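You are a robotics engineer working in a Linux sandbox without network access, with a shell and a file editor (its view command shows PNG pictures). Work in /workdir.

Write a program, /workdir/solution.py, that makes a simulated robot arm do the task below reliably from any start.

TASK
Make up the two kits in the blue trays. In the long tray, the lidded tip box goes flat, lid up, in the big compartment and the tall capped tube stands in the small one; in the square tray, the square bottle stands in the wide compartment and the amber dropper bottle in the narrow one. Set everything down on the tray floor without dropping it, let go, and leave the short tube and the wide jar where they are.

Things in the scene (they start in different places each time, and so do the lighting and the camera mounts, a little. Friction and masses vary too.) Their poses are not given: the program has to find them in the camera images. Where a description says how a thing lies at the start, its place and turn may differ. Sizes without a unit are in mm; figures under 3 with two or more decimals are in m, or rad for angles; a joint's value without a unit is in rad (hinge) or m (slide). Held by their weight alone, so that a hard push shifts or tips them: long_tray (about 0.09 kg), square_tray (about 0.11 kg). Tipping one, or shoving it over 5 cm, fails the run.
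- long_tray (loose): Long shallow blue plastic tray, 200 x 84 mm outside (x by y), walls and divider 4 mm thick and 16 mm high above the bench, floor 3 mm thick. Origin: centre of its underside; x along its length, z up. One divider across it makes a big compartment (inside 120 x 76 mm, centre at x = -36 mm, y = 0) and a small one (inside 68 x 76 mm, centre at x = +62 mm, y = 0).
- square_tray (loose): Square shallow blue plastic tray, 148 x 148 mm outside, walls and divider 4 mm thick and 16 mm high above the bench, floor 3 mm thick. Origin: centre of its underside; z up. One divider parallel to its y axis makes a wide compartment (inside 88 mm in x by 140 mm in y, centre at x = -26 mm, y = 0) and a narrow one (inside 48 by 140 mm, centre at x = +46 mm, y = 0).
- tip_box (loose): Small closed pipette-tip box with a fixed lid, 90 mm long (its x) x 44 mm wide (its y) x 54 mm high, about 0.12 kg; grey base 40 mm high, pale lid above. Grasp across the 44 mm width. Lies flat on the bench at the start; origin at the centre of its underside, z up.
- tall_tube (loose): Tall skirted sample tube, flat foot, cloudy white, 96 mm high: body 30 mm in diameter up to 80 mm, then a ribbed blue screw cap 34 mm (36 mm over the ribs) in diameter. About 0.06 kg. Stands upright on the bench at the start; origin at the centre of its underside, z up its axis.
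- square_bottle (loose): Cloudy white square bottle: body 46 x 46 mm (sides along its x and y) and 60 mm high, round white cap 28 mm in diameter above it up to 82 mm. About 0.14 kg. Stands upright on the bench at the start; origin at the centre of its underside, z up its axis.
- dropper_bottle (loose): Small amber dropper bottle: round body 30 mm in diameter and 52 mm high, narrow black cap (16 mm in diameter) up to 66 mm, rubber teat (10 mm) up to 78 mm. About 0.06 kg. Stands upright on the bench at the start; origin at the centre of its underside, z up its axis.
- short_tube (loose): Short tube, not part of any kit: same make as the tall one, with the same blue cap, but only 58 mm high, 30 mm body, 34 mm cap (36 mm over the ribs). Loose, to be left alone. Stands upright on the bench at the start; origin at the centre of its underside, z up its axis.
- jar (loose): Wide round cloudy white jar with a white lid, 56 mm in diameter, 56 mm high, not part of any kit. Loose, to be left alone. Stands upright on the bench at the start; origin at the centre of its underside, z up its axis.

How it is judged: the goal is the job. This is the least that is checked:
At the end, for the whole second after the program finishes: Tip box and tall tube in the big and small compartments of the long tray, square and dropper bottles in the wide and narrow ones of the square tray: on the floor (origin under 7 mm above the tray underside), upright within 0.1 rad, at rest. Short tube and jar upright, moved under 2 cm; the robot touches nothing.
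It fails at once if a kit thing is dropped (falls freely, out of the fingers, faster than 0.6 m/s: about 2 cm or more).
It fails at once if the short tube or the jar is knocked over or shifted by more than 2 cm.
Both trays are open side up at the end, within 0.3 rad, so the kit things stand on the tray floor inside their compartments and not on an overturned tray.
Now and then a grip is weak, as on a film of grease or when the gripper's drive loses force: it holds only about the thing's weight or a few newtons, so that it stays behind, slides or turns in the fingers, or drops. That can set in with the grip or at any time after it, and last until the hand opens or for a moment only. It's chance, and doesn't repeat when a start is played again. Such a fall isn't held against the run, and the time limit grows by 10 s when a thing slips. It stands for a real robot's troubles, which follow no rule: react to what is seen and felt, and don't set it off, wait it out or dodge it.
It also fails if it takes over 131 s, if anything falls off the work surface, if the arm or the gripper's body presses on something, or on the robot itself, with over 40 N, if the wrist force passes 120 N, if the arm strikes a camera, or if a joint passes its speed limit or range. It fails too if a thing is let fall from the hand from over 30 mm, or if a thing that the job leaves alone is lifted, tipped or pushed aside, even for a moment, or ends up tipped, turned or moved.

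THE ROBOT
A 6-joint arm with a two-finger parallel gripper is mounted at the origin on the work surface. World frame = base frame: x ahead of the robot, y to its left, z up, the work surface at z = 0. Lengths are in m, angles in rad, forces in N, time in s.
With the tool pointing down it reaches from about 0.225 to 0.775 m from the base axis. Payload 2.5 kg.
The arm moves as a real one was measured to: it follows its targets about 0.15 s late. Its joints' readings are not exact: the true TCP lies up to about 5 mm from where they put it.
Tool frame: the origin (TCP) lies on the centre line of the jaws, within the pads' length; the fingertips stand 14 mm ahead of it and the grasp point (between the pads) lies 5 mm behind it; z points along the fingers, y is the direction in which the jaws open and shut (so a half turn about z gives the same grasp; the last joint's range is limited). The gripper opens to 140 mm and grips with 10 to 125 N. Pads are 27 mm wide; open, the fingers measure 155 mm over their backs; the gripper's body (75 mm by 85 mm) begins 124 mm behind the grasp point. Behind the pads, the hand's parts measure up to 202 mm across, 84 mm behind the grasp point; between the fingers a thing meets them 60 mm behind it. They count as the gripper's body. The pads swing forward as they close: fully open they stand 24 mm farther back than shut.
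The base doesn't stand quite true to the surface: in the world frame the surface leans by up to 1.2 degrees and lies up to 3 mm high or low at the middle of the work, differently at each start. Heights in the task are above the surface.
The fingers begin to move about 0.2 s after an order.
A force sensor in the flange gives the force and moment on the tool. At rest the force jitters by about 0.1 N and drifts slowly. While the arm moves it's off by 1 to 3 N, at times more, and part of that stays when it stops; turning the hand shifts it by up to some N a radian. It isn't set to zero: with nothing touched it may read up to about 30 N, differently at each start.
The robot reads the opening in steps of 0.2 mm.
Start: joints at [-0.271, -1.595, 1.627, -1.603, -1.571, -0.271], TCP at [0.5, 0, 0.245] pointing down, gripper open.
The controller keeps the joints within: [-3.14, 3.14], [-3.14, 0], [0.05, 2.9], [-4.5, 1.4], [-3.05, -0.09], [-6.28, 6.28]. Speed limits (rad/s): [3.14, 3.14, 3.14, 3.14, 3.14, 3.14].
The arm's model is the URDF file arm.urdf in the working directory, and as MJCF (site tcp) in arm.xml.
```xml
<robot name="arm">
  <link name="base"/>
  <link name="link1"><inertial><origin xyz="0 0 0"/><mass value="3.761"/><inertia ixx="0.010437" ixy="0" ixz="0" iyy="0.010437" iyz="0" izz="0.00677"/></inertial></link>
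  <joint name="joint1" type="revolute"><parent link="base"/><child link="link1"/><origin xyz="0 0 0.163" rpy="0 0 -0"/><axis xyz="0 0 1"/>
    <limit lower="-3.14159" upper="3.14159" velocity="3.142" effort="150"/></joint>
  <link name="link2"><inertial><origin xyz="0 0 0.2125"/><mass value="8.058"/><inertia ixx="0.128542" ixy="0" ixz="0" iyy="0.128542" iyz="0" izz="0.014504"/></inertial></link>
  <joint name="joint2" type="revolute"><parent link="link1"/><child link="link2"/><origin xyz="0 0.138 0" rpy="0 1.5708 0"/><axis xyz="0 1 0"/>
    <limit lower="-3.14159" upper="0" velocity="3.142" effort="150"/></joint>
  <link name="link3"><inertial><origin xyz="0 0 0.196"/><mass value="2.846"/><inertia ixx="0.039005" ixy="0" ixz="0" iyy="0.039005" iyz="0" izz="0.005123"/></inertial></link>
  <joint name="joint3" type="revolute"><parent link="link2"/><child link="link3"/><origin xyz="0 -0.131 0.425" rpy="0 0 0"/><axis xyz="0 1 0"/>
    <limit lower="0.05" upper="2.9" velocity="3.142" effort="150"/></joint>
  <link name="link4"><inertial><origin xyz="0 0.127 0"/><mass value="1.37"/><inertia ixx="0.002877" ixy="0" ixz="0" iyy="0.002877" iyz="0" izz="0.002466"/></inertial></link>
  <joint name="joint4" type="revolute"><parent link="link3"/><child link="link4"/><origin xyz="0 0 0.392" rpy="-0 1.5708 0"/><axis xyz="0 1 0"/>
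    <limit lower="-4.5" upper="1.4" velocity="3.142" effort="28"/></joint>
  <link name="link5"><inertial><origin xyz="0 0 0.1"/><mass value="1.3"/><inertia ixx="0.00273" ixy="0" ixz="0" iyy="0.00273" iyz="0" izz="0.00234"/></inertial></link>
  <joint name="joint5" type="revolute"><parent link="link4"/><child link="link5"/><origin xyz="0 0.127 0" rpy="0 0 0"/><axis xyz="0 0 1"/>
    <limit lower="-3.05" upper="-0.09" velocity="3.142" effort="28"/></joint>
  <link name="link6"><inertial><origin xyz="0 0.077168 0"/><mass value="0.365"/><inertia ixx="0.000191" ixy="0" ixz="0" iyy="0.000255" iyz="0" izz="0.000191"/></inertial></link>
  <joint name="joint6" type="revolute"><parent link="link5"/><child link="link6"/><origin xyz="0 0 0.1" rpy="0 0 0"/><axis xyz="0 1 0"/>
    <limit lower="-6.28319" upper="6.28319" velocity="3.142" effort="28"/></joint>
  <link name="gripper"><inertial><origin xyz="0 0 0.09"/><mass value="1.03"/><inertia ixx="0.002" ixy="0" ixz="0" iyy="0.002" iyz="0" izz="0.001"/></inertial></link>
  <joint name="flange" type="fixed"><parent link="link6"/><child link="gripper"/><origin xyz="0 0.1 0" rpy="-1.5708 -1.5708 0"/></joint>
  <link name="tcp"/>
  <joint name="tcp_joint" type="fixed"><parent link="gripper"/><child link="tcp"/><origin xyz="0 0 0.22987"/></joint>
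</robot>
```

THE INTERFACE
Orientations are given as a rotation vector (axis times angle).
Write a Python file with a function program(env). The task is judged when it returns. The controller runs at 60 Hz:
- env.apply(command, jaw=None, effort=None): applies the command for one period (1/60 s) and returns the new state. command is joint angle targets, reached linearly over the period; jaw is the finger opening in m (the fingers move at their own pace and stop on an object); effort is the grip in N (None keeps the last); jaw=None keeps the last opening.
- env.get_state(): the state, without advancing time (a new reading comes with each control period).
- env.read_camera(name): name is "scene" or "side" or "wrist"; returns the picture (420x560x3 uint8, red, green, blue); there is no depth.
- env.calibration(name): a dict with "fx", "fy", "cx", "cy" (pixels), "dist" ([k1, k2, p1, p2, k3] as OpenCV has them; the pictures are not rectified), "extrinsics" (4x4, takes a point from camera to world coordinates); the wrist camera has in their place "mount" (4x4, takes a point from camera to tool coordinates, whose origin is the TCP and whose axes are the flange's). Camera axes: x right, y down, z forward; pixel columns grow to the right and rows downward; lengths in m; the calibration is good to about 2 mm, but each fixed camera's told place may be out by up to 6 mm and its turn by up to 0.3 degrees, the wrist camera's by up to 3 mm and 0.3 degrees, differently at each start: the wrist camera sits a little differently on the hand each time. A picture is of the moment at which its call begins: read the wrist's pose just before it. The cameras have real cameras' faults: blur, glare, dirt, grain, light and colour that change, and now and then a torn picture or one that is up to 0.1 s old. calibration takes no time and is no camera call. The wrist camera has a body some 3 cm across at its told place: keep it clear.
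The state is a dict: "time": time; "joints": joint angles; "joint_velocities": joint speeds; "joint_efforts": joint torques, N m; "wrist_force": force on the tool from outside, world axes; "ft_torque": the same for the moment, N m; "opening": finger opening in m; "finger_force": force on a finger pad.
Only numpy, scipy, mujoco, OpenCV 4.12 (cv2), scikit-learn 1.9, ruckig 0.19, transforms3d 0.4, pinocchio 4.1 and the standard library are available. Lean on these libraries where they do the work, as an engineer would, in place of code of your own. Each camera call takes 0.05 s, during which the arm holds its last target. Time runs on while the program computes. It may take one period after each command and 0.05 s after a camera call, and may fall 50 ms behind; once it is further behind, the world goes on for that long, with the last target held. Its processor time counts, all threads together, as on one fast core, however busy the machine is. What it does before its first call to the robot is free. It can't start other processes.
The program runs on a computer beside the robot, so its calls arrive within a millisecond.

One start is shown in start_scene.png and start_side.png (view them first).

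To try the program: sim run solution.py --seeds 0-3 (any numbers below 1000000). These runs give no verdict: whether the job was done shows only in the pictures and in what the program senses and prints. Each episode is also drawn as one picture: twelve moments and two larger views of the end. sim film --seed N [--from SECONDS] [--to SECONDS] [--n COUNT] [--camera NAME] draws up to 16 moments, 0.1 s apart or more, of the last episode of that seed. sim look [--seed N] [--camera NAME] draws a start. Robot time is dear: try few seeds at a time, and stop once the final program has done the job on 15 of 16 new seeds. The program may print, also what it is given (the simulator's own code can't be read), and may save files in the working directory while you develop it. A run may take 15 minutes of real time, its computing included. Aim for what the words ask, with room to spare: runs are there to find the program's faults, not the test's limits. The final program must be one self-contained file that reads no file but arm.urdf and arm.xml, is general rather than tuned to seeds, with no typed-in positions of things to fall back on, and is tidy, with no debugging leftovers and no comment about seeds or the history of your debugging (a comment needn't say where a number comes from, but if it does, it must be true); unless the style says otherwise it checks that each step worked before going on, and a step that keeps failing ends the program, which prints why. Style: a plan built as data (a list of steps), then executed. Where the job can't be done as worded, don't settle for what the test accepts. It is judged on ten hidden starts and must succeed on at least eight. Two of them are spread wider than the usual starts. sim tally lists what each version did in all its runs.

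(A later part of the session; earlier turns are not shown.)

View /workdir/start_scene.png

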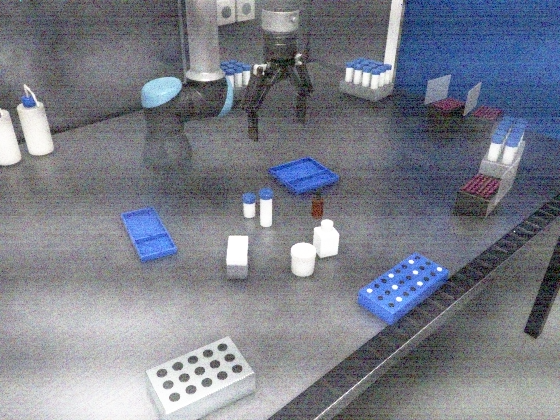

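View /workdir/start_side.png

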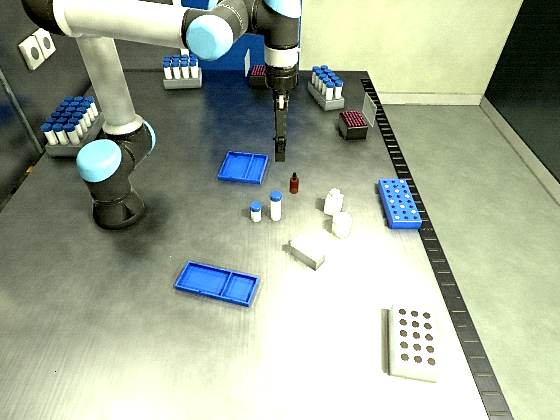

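```bash
cd /workdir/dev; cat > p1_head.py <<'E'
"""Make up the two lab kits.

The things are found by matching their known outlines against several pictures at once; the same
fit corrects the camera mounts and the lean of the bench. All poses are 4x4 matrices in the bench
frame (the world frame, corrected so that the bench is z = 0). The job itself is the list PLAN.
"""
import itertools
from dataclasses import dataclass

import cv2
import mujoco
import numpy as np
from ruckig import InputParameter, Ruckig, Trajectory
from scipy import ndimage, sparse
from scipy.sparse.csgraph import dijkstra
from scipy.spatial.transform import Rotation

cv2.setNumThreads(1)
MM = 0.001
UP = np.array([0.0, 0.0, 1.0])


class StepFailed(Exception):
    """A step's check did not pass."""


# ---------------------------------------------------------------- geometry

def frame(xyz=(0, 0, 0), rotvec=(0, 0, 0)):
    pose = np.eye(4)
    pose[:3, :3] = cv2.Rodrigues(np.array(rotvec, float))[0]
    pose[:3, 3] = xyz
    return pose


def flat(x, y, yaw=0.0, z=0.0):
    return frame((x, y, z), (0, 0, yaw))


def pointing_down(x, y, z, yaw):
    return flat(x, y, yaw, z) @ frame(rotvec=(np.pi, 0, 0))


def moved(pose, points):
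    return points @ pose[:3, :3].T + pose[:3, 3]


def unit(vectors):
    return vectors / (np.linalg.norm(vectors, axis=-1, keepdims=True) + 1e-12)


def heading(vector):
    return float(np.arctan2(vector[1], vector[0]))


def lean(pose):
    """Angle between a pose's z axis and the vertical."""
    return float(np.arccos(np.clip(pose[2, 2], -1, 1)))


class Estimate:
    """A pose with a small correction that the picture fit may adjust, within `sigma` per axis."""

    def __init__(self, nominal, sigma):
        self.nominal, self.sigma, self.twist = nominal, np.array(sigma, float), np.zeros(6)

    @property
    def pose(self):
        return self.nominal @ frame(self.twist[:3], self.twist[3:])


def chained(links):
    """The pose at the end of a chain of poses and Estimates, and where each Estimate sits."""
    pose, joints = np.eye(4), []
    for link in links:
        if isinstance(link, Estimate):
            pose = pose @ link.pose
            joints.append((link, pose))
        else:
            pose = pose @ link
    return pose, joints


E
cat > p2_shapes.py <<'E'
# ---------------------------------------------------------------- shapes

ORIENTATIONS = 8                                    # picture planes 0..7 hold edges by direction,
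PLAIN, BLUE, AMBER = range(ORIENTATIONS, ORIENTATIONS + 3)      # the next three hold colours


@dataclass
class Part:
    """An upright box or, with no width, a cylinder of diameter `length`. Sizes in mm."""
    length: float
    width: float | None
    bottom: float
    top: float
    colour: int = PLAIN
    x: float = 0.0

    def __post_init__(self):
        self.round = self.width is None
        self.half = np.array([self.length, self.width or self.length, self.top - self.bottom]) * MM / 2
        self.centre = np.array([self.x, 0, (self.top + self.bottom) / 2]) * MM

    def distance(self, points):
        """Signed distance from the part's surface."""
        d = np.abs(points - self.centre)
        if self.round:
            d = np.stack([np.hypot(d[..., 0], d[..., 1]), d[..., 2]], -1) - self.half[1:]
        else:
            d = d - self.half
        return np.linalg.norm(np.maximum(d, 0), axis=-1) + np.minimum(d.max(-1), 0)

    def edges(self, spacing):
        """Rows of (point, tangent, normal of one face, normal of the other, is smooth)."""
        if self.round:
            angles = np.arange(32) * np.pi / 16
            corners = np.c_[np.cos(angles), np.sin(angles), 0 * angles] * self.half
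        else:
            corners = np.array([[1, 1, 0], [-1, 1, 0], [-1, -1, 0], [1, -1, 0]]) * self.half
        sides = np.roll(corners, -1, 0) - corners
        normals, rise, rows = unit(np.cross(sides, UP)), UP * self.half, []
        for i, corner in enumerate(corners + self.centre):
            for start, span, other, smooth in ((corner + rise, sides[i], UP, 0),
                                               (corner - rise, sides[i], -UP, 0),
                                               (corner - rise, 2 * rise, normals[i - 1], self.round)):
                count = max(1, round(np.linalg.norm(span) / spacing))
                rows += [np.r_[start + span * (k + 0.5) / count, unit(span), normals[i], other, smooth]
                         for k in range(count)]
        return np.array(rows)


class Shape:
    """A rigid thing made of parts, less hollows, and how its outline looks from every side."""
    DIRECTIONS = unit(np.array([[np.sqrt(1 - z * z) * np.cos(2.39996 * i),
                                 np.sqrt(1 - z * z) * np.sin(2.39996 * i), z]
                                for i, z in enumerate(np.linspace(-0.998, 0.998, 500))]))
    EDGE_SAMPLES, COLOUR_SAMPLES = 44, 12

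    def __init__(self, parts, period, hollows=()):
        """`period` is the turn about z after which it looks the same (0 if it is round)."""
        self.parts, self.period, self.hollows = parts, period, hollows
        self.half = np.max([part.half[:2] for part in parts], 0)
        self.radius = self.half[0] if period == 0 else float(np.hypot(*self.half))
        self.height = max(part.top for part in parts) * MM
        self.centre = UP * self.height / 2
        spacing = (6 if hollows else 3) * MM
        rows = [part.edges(spacing) for part in parts]
        for hollow in hollows:
            inner = hollow.edges(spacing)
            inner[:, 6:12] *= -1
            rim = inner[:, 11] < -0.5
            inner[rim, 2], inner[rim, 11] = self.height, 1
            rows.append(inner[inner[:, 5] < 0.5])
        rows = np.vstack(rows)
        self.points, self.tangents = rows[:, :3], rows[:, 3:6]
        self.faces, self.smooth = rows[:, 6:12].reshape(-1, 2, 3), rows[:, 12] > 0
        self._sample_skin()
        looks = [self._look_from(direction) for direction in self.DIRECTIONS]
        self.unhidden, self.coarse_edges, self.coarse_skin = map(np.array, zip(*looks))

    def distance(self, points):
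        d = np.min([part.distance(points) for part in self.parts], 0)
        for hollow in self.hollows:
            d = np.maximum(d, -hollow.distance(points))
        return d

    def _sample_skin(self):
        step = (6 if self.hollows else 3) * MM
        axes = [np.arange(-h - step / 2, h + step, step) for h in (*self.half, self.height / 2)]
        grid = np.stack(np.meshgrid(*axes), -1).reshape(-1, 3) + self.centre
        d = np.array([part.distance(grid) for part in self.parts])
        near = np.flatnonzero((d.min(0) > 0) & (d.min(0) <= step))
        near = np.random.default_rng(0).permutation(near)[:250]
        slope = np.stack([np.min([part.distance(grid[near] + 1e-5 * e) for part in self.parts], 0)
                          for e in np.eye(3)], -1) - d.min(0)[near, None]
        self.skin_normals = unit(slope)
        self.skin = grid[near] - self.skin_normals * d.min(0)[near, None]
        self.skin_colours = np.array([part.colour for part in self.parts])[d.argmin(0)[near]]

    def _facing(self, sight):
        front = np.einsum("nfk,nk->nf", self.faces, sight) > 0
        return np.where(self.smooth, front[:, 0] != front[:, 1], front.any(1))

    def _look_from(self, direction):
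        def clear(points):
            rays = points[:, None] + direction * np.array([2, 5, 9, 14, 21, 30, 42])[:, None] * MM
            return self.distance(rays).min(1) > -0.7 * MM

        def spread(weights, count):
            return np.searchsorted(np.cumsum(weights), (np.arange(count) + 0.5) / count * weights.sum())

        unhidden = clear(self.points)
        shown = unhidden & self._facing(np.broadcast_to(direction, self.points.shape))
        length = np.linalg.norm(np.cross(self.tangents, direction), axis=1)
        area = np.maximum(self.skin_normals @ direction - 0.2, 1e-6) * clear(self.skin)
        area *= np.where(self.skin_colours == PLAIN, 1, 3)
        return unhidden, spread(shown * length, self.EDGE_SAMPLES), spread(area, self.COLOUR_SAMPLES)

    def nearest_direction(self, eye):
        return np.argmax((eye - self.centre) @ self.DIRECTIONS.T, -1)

    def outline(self, eye):
        """Indices of the edge points seen from `eye`, given in the shape's own frame."""
        sight = unit(eye - self.points)
        end_on = np.abs(np.sum(sight * self.tangents, 1)) > 0.97
        return np.flatnonzero(self._facing(sight) & self.unhidden[self.nearest_direction(eye)] & ~end_on)


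def tray(length, width, period, compartments):
    hollows = [Part(size, width - 8, 3, 60, x=x) for size, x in compartments]
    return Shape([Part(length, width, 0, 16, BLUE)], period, hollows)


SHAPES = {
    "long_tray": tray(200, 84, 2 * np.pi, [(120, -36), (68, 62)]),
    "square_tray": tray(148, 148, 2 * np.pi, [(88, -26), (48, 46)]),
    "tip_box": Shape([Part(90, 44, 0, 40), Part(90, 44, 40, 54)], np.pi),
    "tall_tube": Shape([Part(30, None, 0, 80), Part(35, None, 80, 96, BLUE)], 0),
    "square_bottle": Shape([Part(46, 46, 0, 60), Part(28, None, 60, 82)], np.pi / 2),
    "dropper_bottle": Shape([Part(30, None, 0, 52, AMBER), Part(16, None, 52, 66),
                             Part(10, None, 66, 78)], 0),
    "short_tube": Shape([Part(30, None, 0, 42), Part(35, None, 42, 58, BLUE)], 0),
    "jar": Shape([Part(55, None, 0, 56)], 0),
}


class Thing:
    """A shape at an estimated pose: `place` is adjusted by the fit, `rest` says how it lies."""

    def __init__(self, name, place, rest=np.eye(4), sigma=None):
        self.name, self.shape, self.rest = name, SHAPES[name], rest
        spins = self.shape.period == 0 and lean(rest) < 0.01
        self.place = Estimate(place, sigma or [0.02, 0.02, 0, 0, 0, 0 if spins else 0.3])

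    @property
    def pose(self):
        return self.place.pose @ self.rest

    @property
    def centre(self):
        return moved(self.pose, self.shape.centre)

    def distance(self, points):
        return self.shape.distance(moved(np.linalg.inv(self.pose), points))


E
cat > p3_vision.py <<'E'
# ---------------------------------------------------------------- the hand's size

PAD_HALF_WIDTH, PAD_LENGTH, PAD_THICKNESS = 13.5 * MM, 65 * MM, 7.5 * MM
WIDE_OPEN = 0.14


def fingertip_reach(opening):
    """How far the fingertips stand ahead of the TCP; the pads swing back as they open."""
    swing = max(opening / 2 - 5 * MM, 0)
    return 14 * MM - 0.1 + np.sqrt(0.1 ** 2 - swing ** 2)


def hand_blocks(opening):
    """The hand as convex blocks in the tool frame, each given by its eight corners."""
    def block(*ends):
        return np.array([[x, y, z] for half, ys, z in ends for x in (-half, half) for y in ys])

    tip, pad = fingertip_reach(opening), opening / 2
    heel, blocks = tip - PAD_LENGTH, []
    for side in (-1, 1):
        finger = side * np.array([pad, pad + PAD_THICKNESS])
        knuckle = side * np.array([pad, pad + 32 * MM])
        blocks += [block((PAD_HALF_WIDTH, finger, tip), (PAD_HALF_WIDTH, finger, heel)),
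                   block((PAD_HALF_WIDTH, side * np.array([pad, pad + 14 * MM]), heel + 14 * MM),
                         (19 * MM, knuckle, heel - 12 * MM)),
                   block((19 * MM, knuckle, heel - 12 * MM), (19 * MM, side * np.array([0.005, 0.07]), -0.15))]
    return blocks + [block((0.038, (-0.043, 0.043), -0.135), (0.038, (-0.043, 0.043), -0.17))]


# ---------------------------------------------------------------- pictures

class View:
    """One rectified picture, with the chain of poses that leads to its camera."""
    BORDER = 160

    def __init__(self, camera, picture, links, opening=None):
        self.links, self.matrix, self.weight = links, camera.matrix, camera.weight
        picture = cv2.remap(picture, *camera.rectification, cv2.INTER_LINEAR, borderMode=cv2.BORDER_REPLICATE)
        self.usable = np.zeros(picture.shape[:2], np.uint8)
        self.usable[4:-4, 4:-4] = 1
        if opening is not None:
            self._mask_hand(camera.mount.pose, opening)
        self.picture = picture
        smooth = cv2.GaussianBlur(picture.astype(np.float32), (0, 0), 0.8)
        tones = cv2.transform(smooth, np.array([[0.33, 0.34, 0.33], [-0.5, -0.25, 0.75]]))
        self.slope = np.dstack([cv2.Sobel(tones, cv2.CV_32F, *d, scale=0.125) for d in ((1, 0), (0, 1))])
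        self._find_edges_and_colours(smooth)

    def _mask_hand(self, mount, opening):
        hand = np.zeros_like(self.usable)
        for corners in hand_blocks(opening):
            pixels = self.project(corners, mount)
            cv2.fillConvexPoly(hand, cv2.convexHull(np.clip(pixels, -2000, 2000).astype(np.int32)), 1)
        self.usable[cv2.dilate(hand, np.ones((11, 11), np.uint8)) > 0] = 0

    def _find_edges_and_colours(self, smooth):
        """Fill `planes`: evidence for (above 0) or against each edge direction and each colour."""
        power = self.slope[..., :2] ** 2 + self.slope[..., 2:] ** 2
        hue_leads = power[..., 1] > power[..., 0]
        dx = np.where(hue_leads, self.slope[..., 1], self.slope[..., 0])
        dy = np.where(hue_leads, self.slope[..., 3], self.slope[..., 2])
        size, angle = cv2.cartToPolar(dx, dy)
        grain = cv2.medianBlur(np.minimum(size[::4, ::4] * 16, 255).astype(np.uint8), 15)
        self.grain = 1.0 + cv2.resize(grain, size.shape[::-1]).astype(np.float32) * (2.0 / 16)
        ridge = cv2.Canny((dx * 16).astype(np.int16), (dy * 16).astype(np.int16), 12, 12, L2gradient=True)
        rows, cols = np.nonzero(ridge)
        strength = 1 / (1 + (self.grain[rows, cols] / size[rows, cols]) ** 2)
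        planes = []
        for k in range(ORIENTATIONS):
            plane = np.zeros(size.shape, np.uint8)
            plane[rows, cols] = 100 * strength * np.cos(angle[rows, cols] - k * np.pi / ORIENTATIONS) ** 12
            planes.append(cv2.GaussianBlur(cv2.dilate(plane, np.ones((3, 3), np.uint8)), (3, 3), 0))
        sample = smooth[::8, ::8].reshape(-1, 3) + 8
        tint = np.median(sample / sample[:, 1:2], 0)
        red, green, blue = cv2.split(cv2.transform(smooth, np.diag(1 / tint)))
        bluish = np.clip(((blue - (red + green) / 2) / (blue + 20) - 0.08) * 700, 0, 100).astype(np.uint8)
        amber = np.clip(((red - (blue + green) / 2) / (red + 20) - 0.06) * 800, 0, 100).astype(np.uint8)
        planes += [60 - np.minimum(np.maximum(bluish, amber), 60), bluish, amber]
        neutral = np.array([25] * ORIENTATIONS + [50, 50, 50], np.int8)[:, None, None]
        pad = (self.BORDER, self.BORDER)
        self.planes = np.pad((np.array(planes).view(np.int8) - neutral) * self.usable.view(np.int8),
                             ((0, 0), pad, pad))

    @property
    def pose(self):
        return chained(self.links)[0]

    def project(self, points, pose):
        local = (points - pose[:3, 3]) @ pose[:3, :3]
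        return local[..., :2] / np.maximum(local[..., 2:], 0.01) * self.matrix.diagonal()[:2] + self.matrix[:2, 2]

    def project_edges(self, points, tangents, pose):
        """Pixels of edge points, and the edges' unit normals in the picture."""
        pixels = self.project(points, pose)
        along = unit(self.project(points + MM * tangents, pose) - pixels)
        return pixels, np.stack([-along[..., 1], along[..., 0]], -1)

    def sees(self, pixels):
        height, width = self.usable.shape
        cols, rows = np.moveaxis(np.rint(np.clip(pixels, 0, (width - 1, height - 1))).astype(int), -1, 0)
        return self.usable[rows, cols] > 0

    def address(self, pixels, plane=0):
        """Index into the flattened planes; differences of addresses shift a template."""
        _, height, width = self.planes.shape
        at = np.rint(pixels).astype(np.int32) + self.BORDER
        return (plane * height + at[..., 1]) * width + at[..., 0]

    @staticmethod
    def plane_of(normals):
        angle = np.arctan2(normals[..., 1], normals[..., 0])
        return np.rint(angle * ORIENTATIONS / np.pi).astype(np.int32) % ORIENTATIONS

    def outline(self, thing):
        """The thing's visible edge points: in space, in the picture, and their normals there."""
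        pose, camera = thing.pose, self.pose
        shown = thing.shape.outline(moved(np.linalg.inv(pose), camera[:3, 3]))
        points = moved(pose, thing.shape.points[shown])
        pixels, normals = self.project_edges(points, thing.shape.tangents[shown] @ pose[:3, :3].T, camera)
        seen = self.sees(pixels)
        return points[seen], pixels[seen], normals[seen], seen.mean()

    def best_shift(self, pixels, normals, reach):
        """The shift of a whole outline, in pixels, that lays it best on the picture's edges."""
        shifts = np.mgrid[-reach:reach + 1, -reach:reach + 1].reshape(2, -1).T
        steps = self.address(shifts) - self.address(np.zeros(2))
        scores = self.planes.take(self.address(pixels, self.plane_of(normals)) + steps[:, None]).mean(1) / 75
        best = np.argmax(scores - 0.1 * np.sum(shifts ** 2, 1) / max(reach, 1) ** 2)
        return shifts[best], scores[best]

    def nearest_edges(self, pixels, normals, reach):
        """For each point, the distance along its normal to an edge, and the trust in it."""
        steps = np.arange(-reach - 1, reach + 1.1, 0.5)
        at = (pixels[:, None] + steps[:, None] * normals[:, None]).astype(np.float32)
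        slope = cv2.remap(self.slope, at, None, cv2.INTER_LINEAR)
        size = np.linalg.norm(slope[..., :2] * normals[:, None, :1] + slope[..., 2:] * normals[:, None, 1:], axis=2)
        left, mid, right = size[:, :-4], size[:, 2:-2], size[:, 4:]
        merit = (mid >= size[:, 1:-3]) * (mid > size[:, 3:-1]) * np.sqrt(mid) * np.exp(-(steps[2:-2] / reach) ** 2)
        best = np.arange(len(pixels)), merit.argmax(1)
        offset = 0.5 * (left[best] - right[best]) / np.minimum(left[best] - 2 * mid[best] + right[best], -1e-6)
        grain = self.grain[pixels[:, 1].astype(int), pixels[:, 0].astype(int)]
        trust = (merit[best] > 0) * mid[best] ** 2 / (mid[best] ** 2 + 2 * grain ** 2)
        return steps[2:-2][best[1]] + np.clip(offset, -0.5, 0.5), trust


class Camera:
    def __init__(self, env, name):
        told = env.calibration(name)
        self.name, self.on_wrist = name, "mount" in told
        self.weight = 1.0 if self.on_wrist else 0.7
        self.matrix = np.array([[told["fx"], 0, told["cx"]], [0, told["fy"], told["cy"]], [0, 0, 1]])
        self.rectification = cv2.initUndistortRectifyMap(
            self.matrix, np.array(told["dist"]), None, self.matrix, (560, 420), cv2.CV_16SC2)
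        shift = (2 if self.on_wrist else 5) * MM
        self.mount = Estimate(np.array(told["mount" if self.on_wrist else "extrinsics"]), [shift] * 3 + [0.004] * 3)


# ---------------------------------------------------------------- finding things

def search(name, views, area, rest=np.eye(4), slack=2, count=4):
    """The best few places for a thing lying as `rest` in area = (x0, x1, y0, y1).

    The area is cut into tiles so small that the outline only shifts across each. `slack` lets
    every view disagree with the others by that many cells, which covers the calibration's error.
    """
    shape, side = SHAPES[name], 10
    cell = (6 if shape.hollows else 4) * MM
    period = shape.period if lean(rest) < 0.01 else 2 * np.pi
    yaws = np.arange(0, max(period - 1e-3, 1e-3), np.radians(7.5 if shape.hollows else 10))
    turns = np.array([flat(0, 0, yaw) @ rest for yaw in yaws])
    spins, middle = turns[:, :3, :3], moved(rest, shape.centre)[2]
    nx, ny = (int(np.ceil((high - low) / cell / side)) for low, high in (area[:2], area[2:]))
    xs, ys = area[0] + cell * np.arange(nx * side), area[2] + cell * np.arange(ny * side)
    grid = np.stack(np.meshgrid(xs, ys, [middle], indexing="ij"), -1)[:, :, 0]
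    cells = grid.reshape(nx, side, ny, side, 3).swapaxes(1, 2).reshape(nx * ny, side * side, 3)

    def untiled(values):
        return values.reshape(nx, ny, side, side, -1).swapaxes(1, 2).reshape(nx * side, ny * side, -1)

    spots = [view.project(cells, view.pose) for view in views]
    seen = [view.sees(spot) for view, spot in zip(views, spots)]
    coverage = sum(view.weight * s for view, s in zip(views, seen))
    wanted = np.ones(len(cells), bool)
    if shape.hollows:
        blue = sum(view.weight * s * view.planes.take(view.address(spot, BLUE), mode="clip")
                   for view, spot, s in zip(views, spots, seen))
        wanted = (blue > 10 * coverage).any(1)
    total = np.zeros((nx * side, ny * side, len(yaws)), np.float32)
    for view, spot, s in zip(views, spots, seen):
        tiles, camera = np.flatnonzero(wanted & s.any(1)), view.pose
        hubs = cells[tiles].mean(1)
        origins = hubs[:, None] * (1, 1, 0) + turns[:, :3, 3]
        look = shape.nearest_direction(np.einsum("yji,tyj->tyi", spins, camera[:3, 3] - origins))
        edges, skin, back = shape.coarse_edges[look], shape.coarse_skin[look], spins.swapaxes(1, 2)
        pixels, normals = view.project_edges(shape.points[edges] @ back + origins[:, :, None],
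                                             shape.tangents[edges] @ back, camera)
        patches = view.project(shape.skin[skin] @ back + origins[:, :, None], camera)
        template = np.concatenate([view.address(pixels, view.plane_of(normals)),
                                   view.address(patches, shape.skin_colours[skin])], -1)
        steps = view.address(spot[tiles]) - view.address(view.project(hubs, camera))[:, None]
        scores = np.zeros((len(cells), side * side, len(yaws)), np.float32)
        for tile, addresses, step in zip(tiles, template, steps):
            scores[tile] = view.planes.take(addresses.T[..., None] + step, mode="clip").sum(0, dtype=np.int16).T
        window = np.ones((2 * slack + 1,) * 2, np.uint8)
        total += view.weight * cv2.dilate(untiled(scores), window).reshape(total.shape)
    total = cv2.blur(total, (3, 3)).reshape(total.shape) / (untiled(coverage) + 1.5)
    best, found = total.max(2), []
    for _ in range(count):
        i, j = np.unravel_index(best.argmax(), best.shape)
        found.append(Thing(name, flat(xs[i], ys[j], yaws[total[i, j].argmax()]), rest))
        best[np.hypot(grid[..., 0] - xs[i], grid[..., 1] - ys[j]) < 25 * MM] = -np.inf
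    return found


def fit(things, views, cameras=False, reaches=(-5, 3, 2, 2)):
    """Adjust the things' poses, and the cameras' if asked, until the outlines lie on edges.

    One robust Gauss-Newton round per entry of `reaches`, the search range in pixels. A negative
    entry matches each outline as a whole, which a neighbouring edge does not mislead.
    """
    free = [thing.place for thing in things]
    if cameras:
        free += list(dict.fromkeys(link for view in views for link in view.links if isinstance(link, Estimate)))
    column = {estimate: 6 * k for k, estimate in enumerate(free)}
    stiffness = 1 / np.maximum(np.concatenate([estimate.sigma for estimate in free]), 1e-7) ** 2
    for reach in reaches:
        blocks = []
        for view, thing in itertools.product(views, things):
            points, pixels, normals, _ = view.outline(thing)
            if len(points) < 12:
                continue
            if reach < 0:
                shift, score = view.best_shift(pixels, normals, -reach)
                gaps, trust = normals @ shift, np.full(len(points), max(score, 0))
            else:
                gaps, trust = view.nearest_edges(pixels, normals, reach)
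            camera, joints = chained(view.links)
            local = (points - camera[:3, 3]) @ camera[:3, :3]
            across = normals * view.matrix.diagonal()[:2] / local[:, 2:]
            pull = np.c_[across, -np.sum(across * local[:, :2], 1) / local[:, 2]] @ camera[:3, :3].T
            rows = np.zeros((len(points), len(stiffness)))
            movers = [(thing.place, thing.place.pose, 1)] + [(*joint, -1) for joint in joints if cameras]
            for estimate, pose, sign in movers:
                moment = np.cross(points - pose[:3, 3], pull)
                rows[:, column[estimate]:column[estimate] + 6] = sign * np.c_[pull @ pose[:3, :3], moment @ pose[:3, :3]]
            blocks.append((rows, gaps, trust * min(1, 40 / len(points))))
        if not blocks:
            return
        rows, gaps, trust = map(np.concatenate, zip(*blocks))
        twists, left = np.concatenate([estimate.twist for estimate in free]), gaps
        for scale in (abs(reach), 1.5, 0.8):
            weighted = rows.T * (trust / (1 + (left / scale) ** 2))
            step = np.linalg.solve(weighted @ rows + np.diag(stiffness), weighted @ gaps - stiffness * twists)
            left = gaps - rows @ step
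        for estimate in free:
            estimate.twist = estimate.twist + step[column[estimate]:column[estimate] + 6]


def match(thing, views, reach=0):
    """How well the pictures bear out the thing at its pose: about 0 for not at all, 1 at best."""
    total, coverage = 0.0, 0.0
    for view in views:
        _, pixels, normals, share = view.outline(thing)
        if len(pixels) < 12:
            continue
        shift, edges = view.best_shift(pixels, normals, reach)
        shape, pose, camera = thing.shape, thing.pose, view.pose
        skin = shape.coarse_skin[shape.nearest_direction(moved(np.linalg.inv(pose), camera[:3, 3]))]
        patches = view.project(moved(pose, shape.skin[skin]), camera) + shift
        colours = view.planes.take(view.address(patches, shape.skin_colours[skin]), mode="clip").mean() / 50
        total += view.weight * share * (0.8 * edges + 0.2 * colours)
        coverage += view.weight * share
    return total / (coverage + 0.3)


def overlap(one, other):
    """Whether two things would have to pass through each other."""
    if np.linalg.norm(one.centre[:2] - other.centre[:2]) > one.shape.radius + other.shape.radius + 0.04:
        return False
    return any(b.distance(moved(a.pose, np.vstack([a.shape.skin, a.shape.centre]))).min() < -5 * MM
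               for a, b in ((one, other), (other, one)))


def best_assignment(candidates, scores):
    """One candidate per thing, none overlapping another, with the highest total score."""
    groups = list(candidates.values())
    picks = np.indices([len(group) for group in groups]).reshape(len(groups), -1)
    total = sum(np.array([scores[c] for c in group])[pick] for group, pick in zip(groups, picks))
    for i, j in itertools.combinations(range(len(groups)), 2):
        total -= np.array([[overlap(a, b) for b in groups[j]] for a in groups[i]])[picks[i], picks[j]]
    return {name: candidates[name][k] for name, k in zip(candidates, picks[:, total.argmax()])}


def turned_right_way(found_tray, views):
    """A tray's outline fits in more than one turn; the divider tells which one is right."""
    square = np.ptp(found_tray.shape.half) < MM
    options = [Thing(found_tray.name, found_tray.pose @ flat(0, 0, turn))
               for turn in np.arange(0, 6, np.pi / 2 if square else np.pi)]
    return max(options, key=lambda option: match(option, views, 1))


ITEM_AREA, TRAY_AREA = (0.26, 0.77, -0.36, 0.36), (0.2, 0.72, -0.5, 0.5)


def find_everything(views):
    """Find all the things, standing as they do at the start, and calibrate the cameras on them."""
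    candidates = {name: search(name, views, TRAY_AREA if shape.hollows else ITEM_AREA,
                               slack=1, count=2 if shape.hollows else 4) for name, shape in SHAPES.items()}
    everyone = sum(candidates.values(), [])
    scores = {thing: match(thing, views, 5) for thing in everyone}
    chosen = best_assignment(candidates, scores)
    fit(list(chosen.values()), views, cameras=True, reaches=(-8, -4, 3, 2))
    for thing in everyone:
        if thing not in chosen.values():
            fit([thing], views, reaches=(-4, 2))
        scores[thing] = match(thing, views)
    chosen = best_assignment(candidates, scores)
    chosen.update({name: turned_right_way(thing, views) for name, thing in chosen.items() if thing.shape.hollows})
    fit(list(chosen.values()), views, cameras=True, reaches=(3, 2, 2))
    DEBUG.update(candidates=candidates, scores=scores)
    return chosen

DEBUG={}
E
cat > off.py <<'E'
import os; os.environ['OPENBLAS_NUM_THREADS']='1'
import sys,time,pickle
t=time.time()
for f in ('p1_head.py','p2_shapes.py','p3_vision.py'): exec(open(f).read())
print('import',time.time()-t)
np.set_printoptions(precision=1,suppress=True,linewidth=200)
class Env:
    def __init__(s,D): s.D=D
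    def calibration(s,n): return s.D['cal'][n]
def draw(v,things):
    im=cv2.resize(v.picture,None,fx=2,fy=2); im[cv2.resize(v.usable,None,fx=2,fy=2)==0]//=2
    for th in things:
        for p in v.outline(th)[1]: cv2.circle(im,tuple(np.rint(p*2+.5).astype(int)),1,(255,0,0),-1)
    return im
if __name__=='__main__':
  for s in map(int,sys.argv[1:]):
    D=pickle.load(open(f's{s}.pkl','rb')); cams={n:Camera(Env(D),n) for n in D['cal']}
    bench=Estimate(np.eye(4),[0,0,.01,.015,.015,0]); views=[]
    t=time.time()
    for i in (3,4,5,6,7,8,9):
        n,T,ims=D['views'][i]; c=cams[n]; im=np.median(ims,0).astype(np.uint8)
        views.append(View(c,im,[bench,T,Estimate(np.eye(4),[.0007]*3+[.001]*3),c.mount],.14) if c.on_wrist else View(c,im,[bench,c.mount]))
    t1=time.time()
    W=find_everything(views)
    print('seed',s,'t %.2f %.2f'%(t1-t,time.time()-t1),'bench',bench.twist*1e3,'mount',cams['wrist'].mount.twist*1e3)
    print('   fixed',cams['scene'].mount.twist*1e3,cams['side'].mount.twist*1e3)
    print('   perview',*[v.links[2].twist[:3]*1e3 for v in views if len(v.links)>2])
    for n,th in W.items(): print('   %-15s'%n,th.pose[:2,3]*1e3,'%4.0f'%np.degrees(heading(th.pose[:,0])),'%.2f'%match(th,views),[round(float(DEBUG['scores'][c]),2) for c in DEBUG['candidates'][n]], [round(float(match(Thing(n,th.pose@flat(0,0,a*np.pi/2)),views,1)),2) for a in range(4)] if 'tray' in n else '')
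    ims=[draw(views[i],W.values()) for i in (1,3,4,5)]
    cv2.imwrite(f'o{s}.png',np.vstack([np.hstack(ims[:2]),np.hstack(ims[2:])])[...,::-1])
E
python off.py 0 1 2 3 4 5 6 7 8 9
```

View /workdir/dev/o0.png

```text
import 5.090914249420166
seed 0 t 0.41 1.40 bench [ -0.    0.   -1.4 -14.2   3.9   0. ] mount [ 0.7 -1.2  0.5  2.6  2.4 -0.6]
   fixed [ 4.5  3.1 -3.9 -4.1 -0.5 -3.1] [ 3.6 -2.6 -3.9 -0.4  1.4 -4. ]
   perview [-0.5  0.5 -0.6] [ 0.1  0.1 -0.5] [ 0.7  0.3 -0.1] [ 0.  -0.5  0.8] [-0.1 -0.3  0.5]
   long_tray       [436.8 210.3]  -32 0.50 [0.51, 0.23] [0.5, -0.18, 0.44, -0.17]
   square_tray     [ 427.5 -192.8]   16 0.56 [0.56, 0.38] [0.56, 0.45, 0.46, 0.46]
   tip_box         [469.5  19.2]   85 0.33 [0.33, -0.04, -0.03, -0.06] 
   tall_tube       [714.6  23.8]   -0 0.48 [0.49, 0.03, -0.03, -0.07] 
   square_bottle   [549.3 -79.2]   12 0.25 [0.25, 0.02, 0.01, -0.05] 
   dropper_bottle  [630.7  17.4]    0 0.26 [0.26, -0.13, -0.19, -0.24] 
   short_tube      [409.9 113.1]   -0 0.41 [0.41, 0.11, 0.0, -0.02] 
   jar             [660.7 -51.1]    0 0.47 [0.47, 0.06, 0.01, -0.01] 
seed 1 t 0.30 1.35 bench [ -0.    0.   -4.    2.6 -12.7   0. ] mount [ 2.3 -1.4  1.2  3.5  3.8 -2. ]
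   fixed [ 3.5 -0.9 -7.3 -0.7  1.3  0.6] [ 2.3 -1.5 -4.2  1.6  0.1 -2.6]
   perview [-0.3  0.6  0.3] [-0.   0.  -0.6] [ 0.5 -0.5 -0. ] [-0.1  0.2  0.2] [ 0.1 -0.1  0.3]
   long_tray       [ 403.  -378.4]   31 0.53 [0.53, 0.28] [0.53, -0.18, 0.48, -0.21]
   square_tray     [464.1 425.2]   -6 0.48 [0.48, 0.23] [0.48, 0.39, 0.39, 0.41]
   tip_box         [ 701.9 -128.2]   12 0.34 [0.34, 0.08, -0.03, -0.01] 
   tall_tube       [ 602.3 -188.4]   -0 0.44 [0.43, 0.07, -0.03, -0.04] 
   square_bottle   [481.2 -20.9]   76 0.25 [0.25, -0.06, -0.02, -0.02] 
   dropper_bottle  [656.2 185. ]   -0 0.24 [0.24, -0.23, -0.3, -0.02] 
   short_tube      [450.9  63.1]   -0 0.37 [0.38, 0.1, 0.02, -0.09] 
   jar             [725.2  96.7]    0 0.46 [0.46, 0.08, -0.04, -0.06] 
seed 2 t 0.34 1.41 bench [-0.  -0.   8.  -9.4  9.  -0. ] mount [-0.  -2.   0.   2.8  1.5 -5.7]
   fixed [ -0.1   1.2 -11.1  -3.7   1.9  -0.6] [-1.3  3.9 -3.7 -0.5 -2.   1.2]
   perview [-0.1  0.7  0.2] [-0.1  0.  -0.8] [ 0.5 -0.4  0.2] [ 0.1 -0.   0.3] [-0.1 -0.3  0.1]
   long_tray       [374.9 323.8]  -28 0.54 [0.54, 0.31] [0.54, -0.19, 0.47, -0.21]
   square_tray     [ 456.8 -370.3]  -30 0.56 [0.56, 0.37] [0.56, 0.39, 0.4, 0.42]
   tip_box         [ 592.4 -143.2]   21 0.41 [0.41, 0.08, 0.1, -0.02] 
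   tall_tube       [571.2 -33. ]    0 0.46 [0.46, -0.01, -0.07, -0.03] 
   square_bottle   [444.6  76.4]   29 0.30 [0.3, -0.02, -0.03, -0.02] 
   dropper_bottle  [675.1 156.7]    0 0.19 [0.17, -0.2, -0.21, -0.29] 
   short_tube      [453.1 -29.3]    0 0.41 [0.41, 0.12, 0.07, 0.02] 
   jar             [706.3  84.4]   -0 0.42 [0.42, 0.13, -0.05, 0.02] 
seed 3 t 0.35 1.43 bench [-0.   0.   9.9 -0.7 14.1  0. ] mount [ 0.7 -0.1  0.9  2.1  3.  -3.3]
   fixed [ 0.8  0.1 -7.3  1.9  2.4  4.4] [ 2.4 -0.6 -5.   3.5 -1.9 -1.9]
   perview [0.1 0.5 0. ] [-0.2  0.1 -0.4] [ 0.5 -0.1 -0. ] [-0.  -0.2  0.7] [-0.3 -0.2 -0.2]
   long_tray       [ 436.2 -393.6]    6 0.46 [0.45, 0.17] [0.46, -0.16, 0.39, -0.23]
   square_tray     [453.6 270.5]  -23 0.47 [0.47, 0.2] [0.47, 0.35, 0.38, 0.37]
   tip_box         [602.4 167. ]  122 0.39 [0.39, 0.14, 0.16, 0.03] 
   tall_tube       [ 393.5 -156. ]    0 0.47 [0.47, 0.01, 0.07, -0.02] 
   square_bottle   [628.8   8.1]    7 0.27 [0.28, 0.04, 0.03, -0.08] 
   dropper_bottle  [390.  164.3]    0 0.29 [0.29, -0.14, -0.2, -0.12] 
   short_tube      [550.9 -97.6]    0 0.53 [0.53, 0.08, -0.04, 0.01] 
   jar             [539.3  72.6]    0 0.38 [0.38, 0.07, -0.03, -0.06] 
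seed 4 t 0.35 1.47 bench [-0.   0.  -2.5  3.4 -9.   0. ] mount [ 0.7  1.   0.4  6.   2.5 -1.5]
   fixed [ 4.8  7.1 -5.  -3.   3.4 -2.8] [ 4.7 -0.8 -4.4 -0.9  1.9 -2.8]
   perview [-0.5  0.6  0.1] [-0.1  0.2 -0.1] [ 0.6 -0.7 -0.1] [-0.2  0.2  0. ] [ 0.1 -0.2  0.1]
   long_tray       [481.6 307.8]  -29 0.46 [0.47, 0.27] [0.46, -0.11, 0.4, -0.14]
   square_tray     [ 526.1 -302.6]  -22 0.52 [0.53, 0.28] [0.52, 0.39, 0.36, 0.39]
   tip_box         [678.3  33.1]   -1 0.35 [0.35, 0.05, 0.03, 0.03] 
   tall_tube       [584.6  -3.7]    0 0.44 [0.44, 0.02, -0.01, -0.04] 
   square_bottle   [518.6  91.3]   27 0.32 [0.32, -0.04, 0.25, -0.06] 
   dropper_bottle  [ 466.3 -109.8]   -0 0.42 [0.42, -0.21, -0.23, 0.02] 
   short_tube      [431.4  52.7]    0 0.36 [0.35, 0.05, 0.08, 0.06] 
   jar             [ 572.3 -105.1]   -0 0.45 [0.45, 0.11, -0.03, -0.06] 
seed 5 t 0.37 1.47 bench [ -0.   -0.    7.4 -14.1   7.3  -0. ] mount [ 0.6  2.7  0.8  4.6  1.3 -5.1]
   fixed [ 3.2  0.8 -5.5 -1.4  3.6 -3.5] [ 3.7  0.2 -0.6 -2.5  2.  -2.3]
   perview [-0.5  0.6  0.1] [-0.4 -0.1 -0.8] [ 0.6 -0.2  0.2] [-0.1  0.2  0.6] [ 0.2 -0.5 -0.1]
   long_tray       [ 525.5 -336.7]  -15 0.54 [0.54, 0.29] [0.54, -0.19, 0.48, -0.22]
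   square_tray     [414.3 295. ]  -32 0.51 [0.51, 0.39] [0.52, 0.41, 0.42, 0.41]
   tip_box         [577.2 186.8]   45 0.42 [0.42, -0.02, 0.07, 0.04] 
   tall_tube       [ 520.8 -149.5]    0 0.42 [0.43, 0.01, -0.08, -0.08] 
   square_bottle   [551.3  49.2]   82 0.24 [0.24, 0.03, -0.06, -0.05] 
   dropper_bottle  [522.1 -22.1]    0 0.23 [0.23, -0.26, -0.28, -0.31] 
   short_tube      [632.5  60.1]   -0 0.44 [0.44, 0.1, 0.01, 0.05] 
   jar             [ 644.4 -109.9]    0 0.41 [0.42, 0.01, -0.02, -0.04] 
seed 6 t 0.38 1.31 bench [-0.   0.  -5.  -2.1 -7.6 -0. ] mount [ 0.2  0.4  1.6  6.4  2.1 -2.7]
   fixed [ 1.5  0.7 -5.9 -1.6  1.4 -0.2] [  0.9   2.4 -10.7  -1.   -1.6  -1.7]
   perview [-0.3  0.6  0.1] [-0.2  0.5 -0.7] [ 0.6 -0.6 -0.1] [0. 0. 0.] [-0.2 -0.5  0.8]
   long_tray       [560.  331.4]   -8 0.46 [0.46, 0.2] [0.46, -0.16, 0.39, -0.16]
   square_tray     [ 522.  -344.4]  -11 0.52 [0.49, 0.14] [0.52, 0.38, 0.37, 0.39]
   tip_box         [ 556.1 -165.9]   92 0.43 [0.43, 0.13, 0.16, 0.1] 
   tall_tube       [ 658.1 -182.4]    0 0.39 [0.39, -0.01, -0.02, -0.04] 
   square_bottle   [668.5 -65.7]    5 0.27 [0.28, 0.04, 0.03, -0.01] 
   dropper_bottle  [674.7  66.4]    0 0.40 [0.41, -0.15, -0.16, -0.23] 
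   short_tube      [614.9 125.8]   -0 0.43 [0.43, 0.02, 0.07, 0.03] 
   jar             [405.2  85. ]    0 0.34 [0.34, 0.12, -0.05, 0.0] 
seed 7 t 0.32 1.43 bench [ -0.    0.    5.7 -14.3  11.9  -0. ] mount [ 2.4 -0.8  0.5  2.4 -0.8 -1.6]
   fixed [ 2.4  3.  -9.9 -2.8 -0.4 -1.2] [ 3.8  0.  -4.6 -0.7  1.4 -1.4]
   perview [-0.2  0.6 -0.1] [-0.   0.1 -0.3] [ 0.4 -0.2  0.4] [ 0.2 -0.1 -0.1] [-0.2 -0.2  0.2]
   long_tray       [ 543.9 -320.2]  -19 0.57 [0.51, 0.2] [0.57, -0.21, 0.49, -0.23]
   square_tray     [462.1 265.4]   22 0.48 [0.48, 0.43] [0.48, 0.4, 0.4, 0.37]
   tip_box         [604.3  90.5]  169 0.37 [0.37, 0.11, 0.04, 0.03] 
   tall_tube       [ 483.9 -119.6]    0 0.54 [0.54, 0.02, -0.01, -0.02] 
   square_bottle   [485.  115.4]   23 0.32 [0.32, -0.03, -0.07, 0.25] 
   dropper_bottle  [ 613.3 -163.8]   -0 0.31 [0.31, -0.19, -0.21, -0.31] 
   short_tube      [730.7 -41.3]    0 0.41 [0.41, 0.18, 0.07, 0.02] 
   jar             [640.1  -5.2]    0 0.46 [0.46, 0.13, -0.06, -0.06] 
seed 8 t 0.33 1.39 bench [-0.   0.   4.4  0.6 -0.1 -0. ] mount [ 2.  -0.9  1.7  4.7  1.1 -5.2]
   fixed [  1.7   0.8 -13.1   2.7   0.1  -5.5] [ 2.3 -1.7 -7.7  1.3  2.  -1.3]
   perview [-0.5  0.8 -0.1] [-0.3 -0.2 -0.9] [ 0.7 -0.4  0.8] [-0.1  0.2 -0. ] [ 0.2 -0.3  0.5]
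   long_tray       [433.7 330.5]   20 0.48 [0.47, 0.2] [0.48, -0.15, 0.43, -0.2]
   square_tray     [ 501.7 -297.3]   -8 0.46 [0.46, 0.21] [0.46, 0.32, 0.33, 0.33]
   tip_box         [439.6  16.7]   -2 0.40 [0.4, 0.08, 0.04, 0.11] 
   tall_tube       [591.3 -86.8]   -0 0.47 [0.47, 0.05, -0.01, -0.0] 
   square_bottle   [706.1  11. ]   11 0.27 [0.28, 0.03, 0.0, -0.0] 
   dropper_bottle  [ 382.6 -183.1]   -0 0.33 [0.32, 0.02, 0.04, -0.14] 
   short_tube      [678.8 -87.4]    0 0.40 [0.4, 0.05, 0.04, 0.06] 
   jar             [538.8  72.3]    0 0.44 [0.44, 0.07, -0.07, -0.03] 
seed 9 t 0.33 1.43 bench [ 0.   0.  -1.4 11.6 -7.6  0. ] mount [-0.9 -0.3  1.2 -0.3  2.6 -2.6]
   fixed [ 2.6  1.  -9.  -4.1  0.5  1.4] [ 4.4  1.  -5.4 -0.2  3.3 -2.5]
   perview [-0.6  0.3  0.2] [-0.1  0.3 -0.7] [ 0.4 -0.6 -0.3] [-0.1  0.2  0.9] [ 0.3 -0.3  0.1]
   long_tray       [ 554.8 -260.4]   20 0.47 [0.46, 0.23] [0.47, -0.22, 0.41, -0.23]
   square_tray     [376.8 268.6]   29 0.50 [0.5, 0.24] [0.5, 0.42, 0.41, 0.38]
   tip_box         [473.5  20.8]   41 0.39 [0.39, 0.14, 0.01, 0.09] 
   tall_tube       [591.6  20.2]    0 0.39 [0.4, 0.01, -0.06, -0.06] 
   square_bottle   [ 494.3 -105.2]   17 0.34 [0.34, 0.02, 0.02, -0.03] 
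   dropper_bottle  [657.3 -39.5]    0 0.30 [0.3, -0.33, -0.24, -0.29] 
   short_tube      [588.2  94. ]    0 0.41 [0.41, 0.01, 0.0, 0.05] 
   jar             [713.9  64.7]    0 0.45 [0.45, 0.08, 0.02, -0.05]
```

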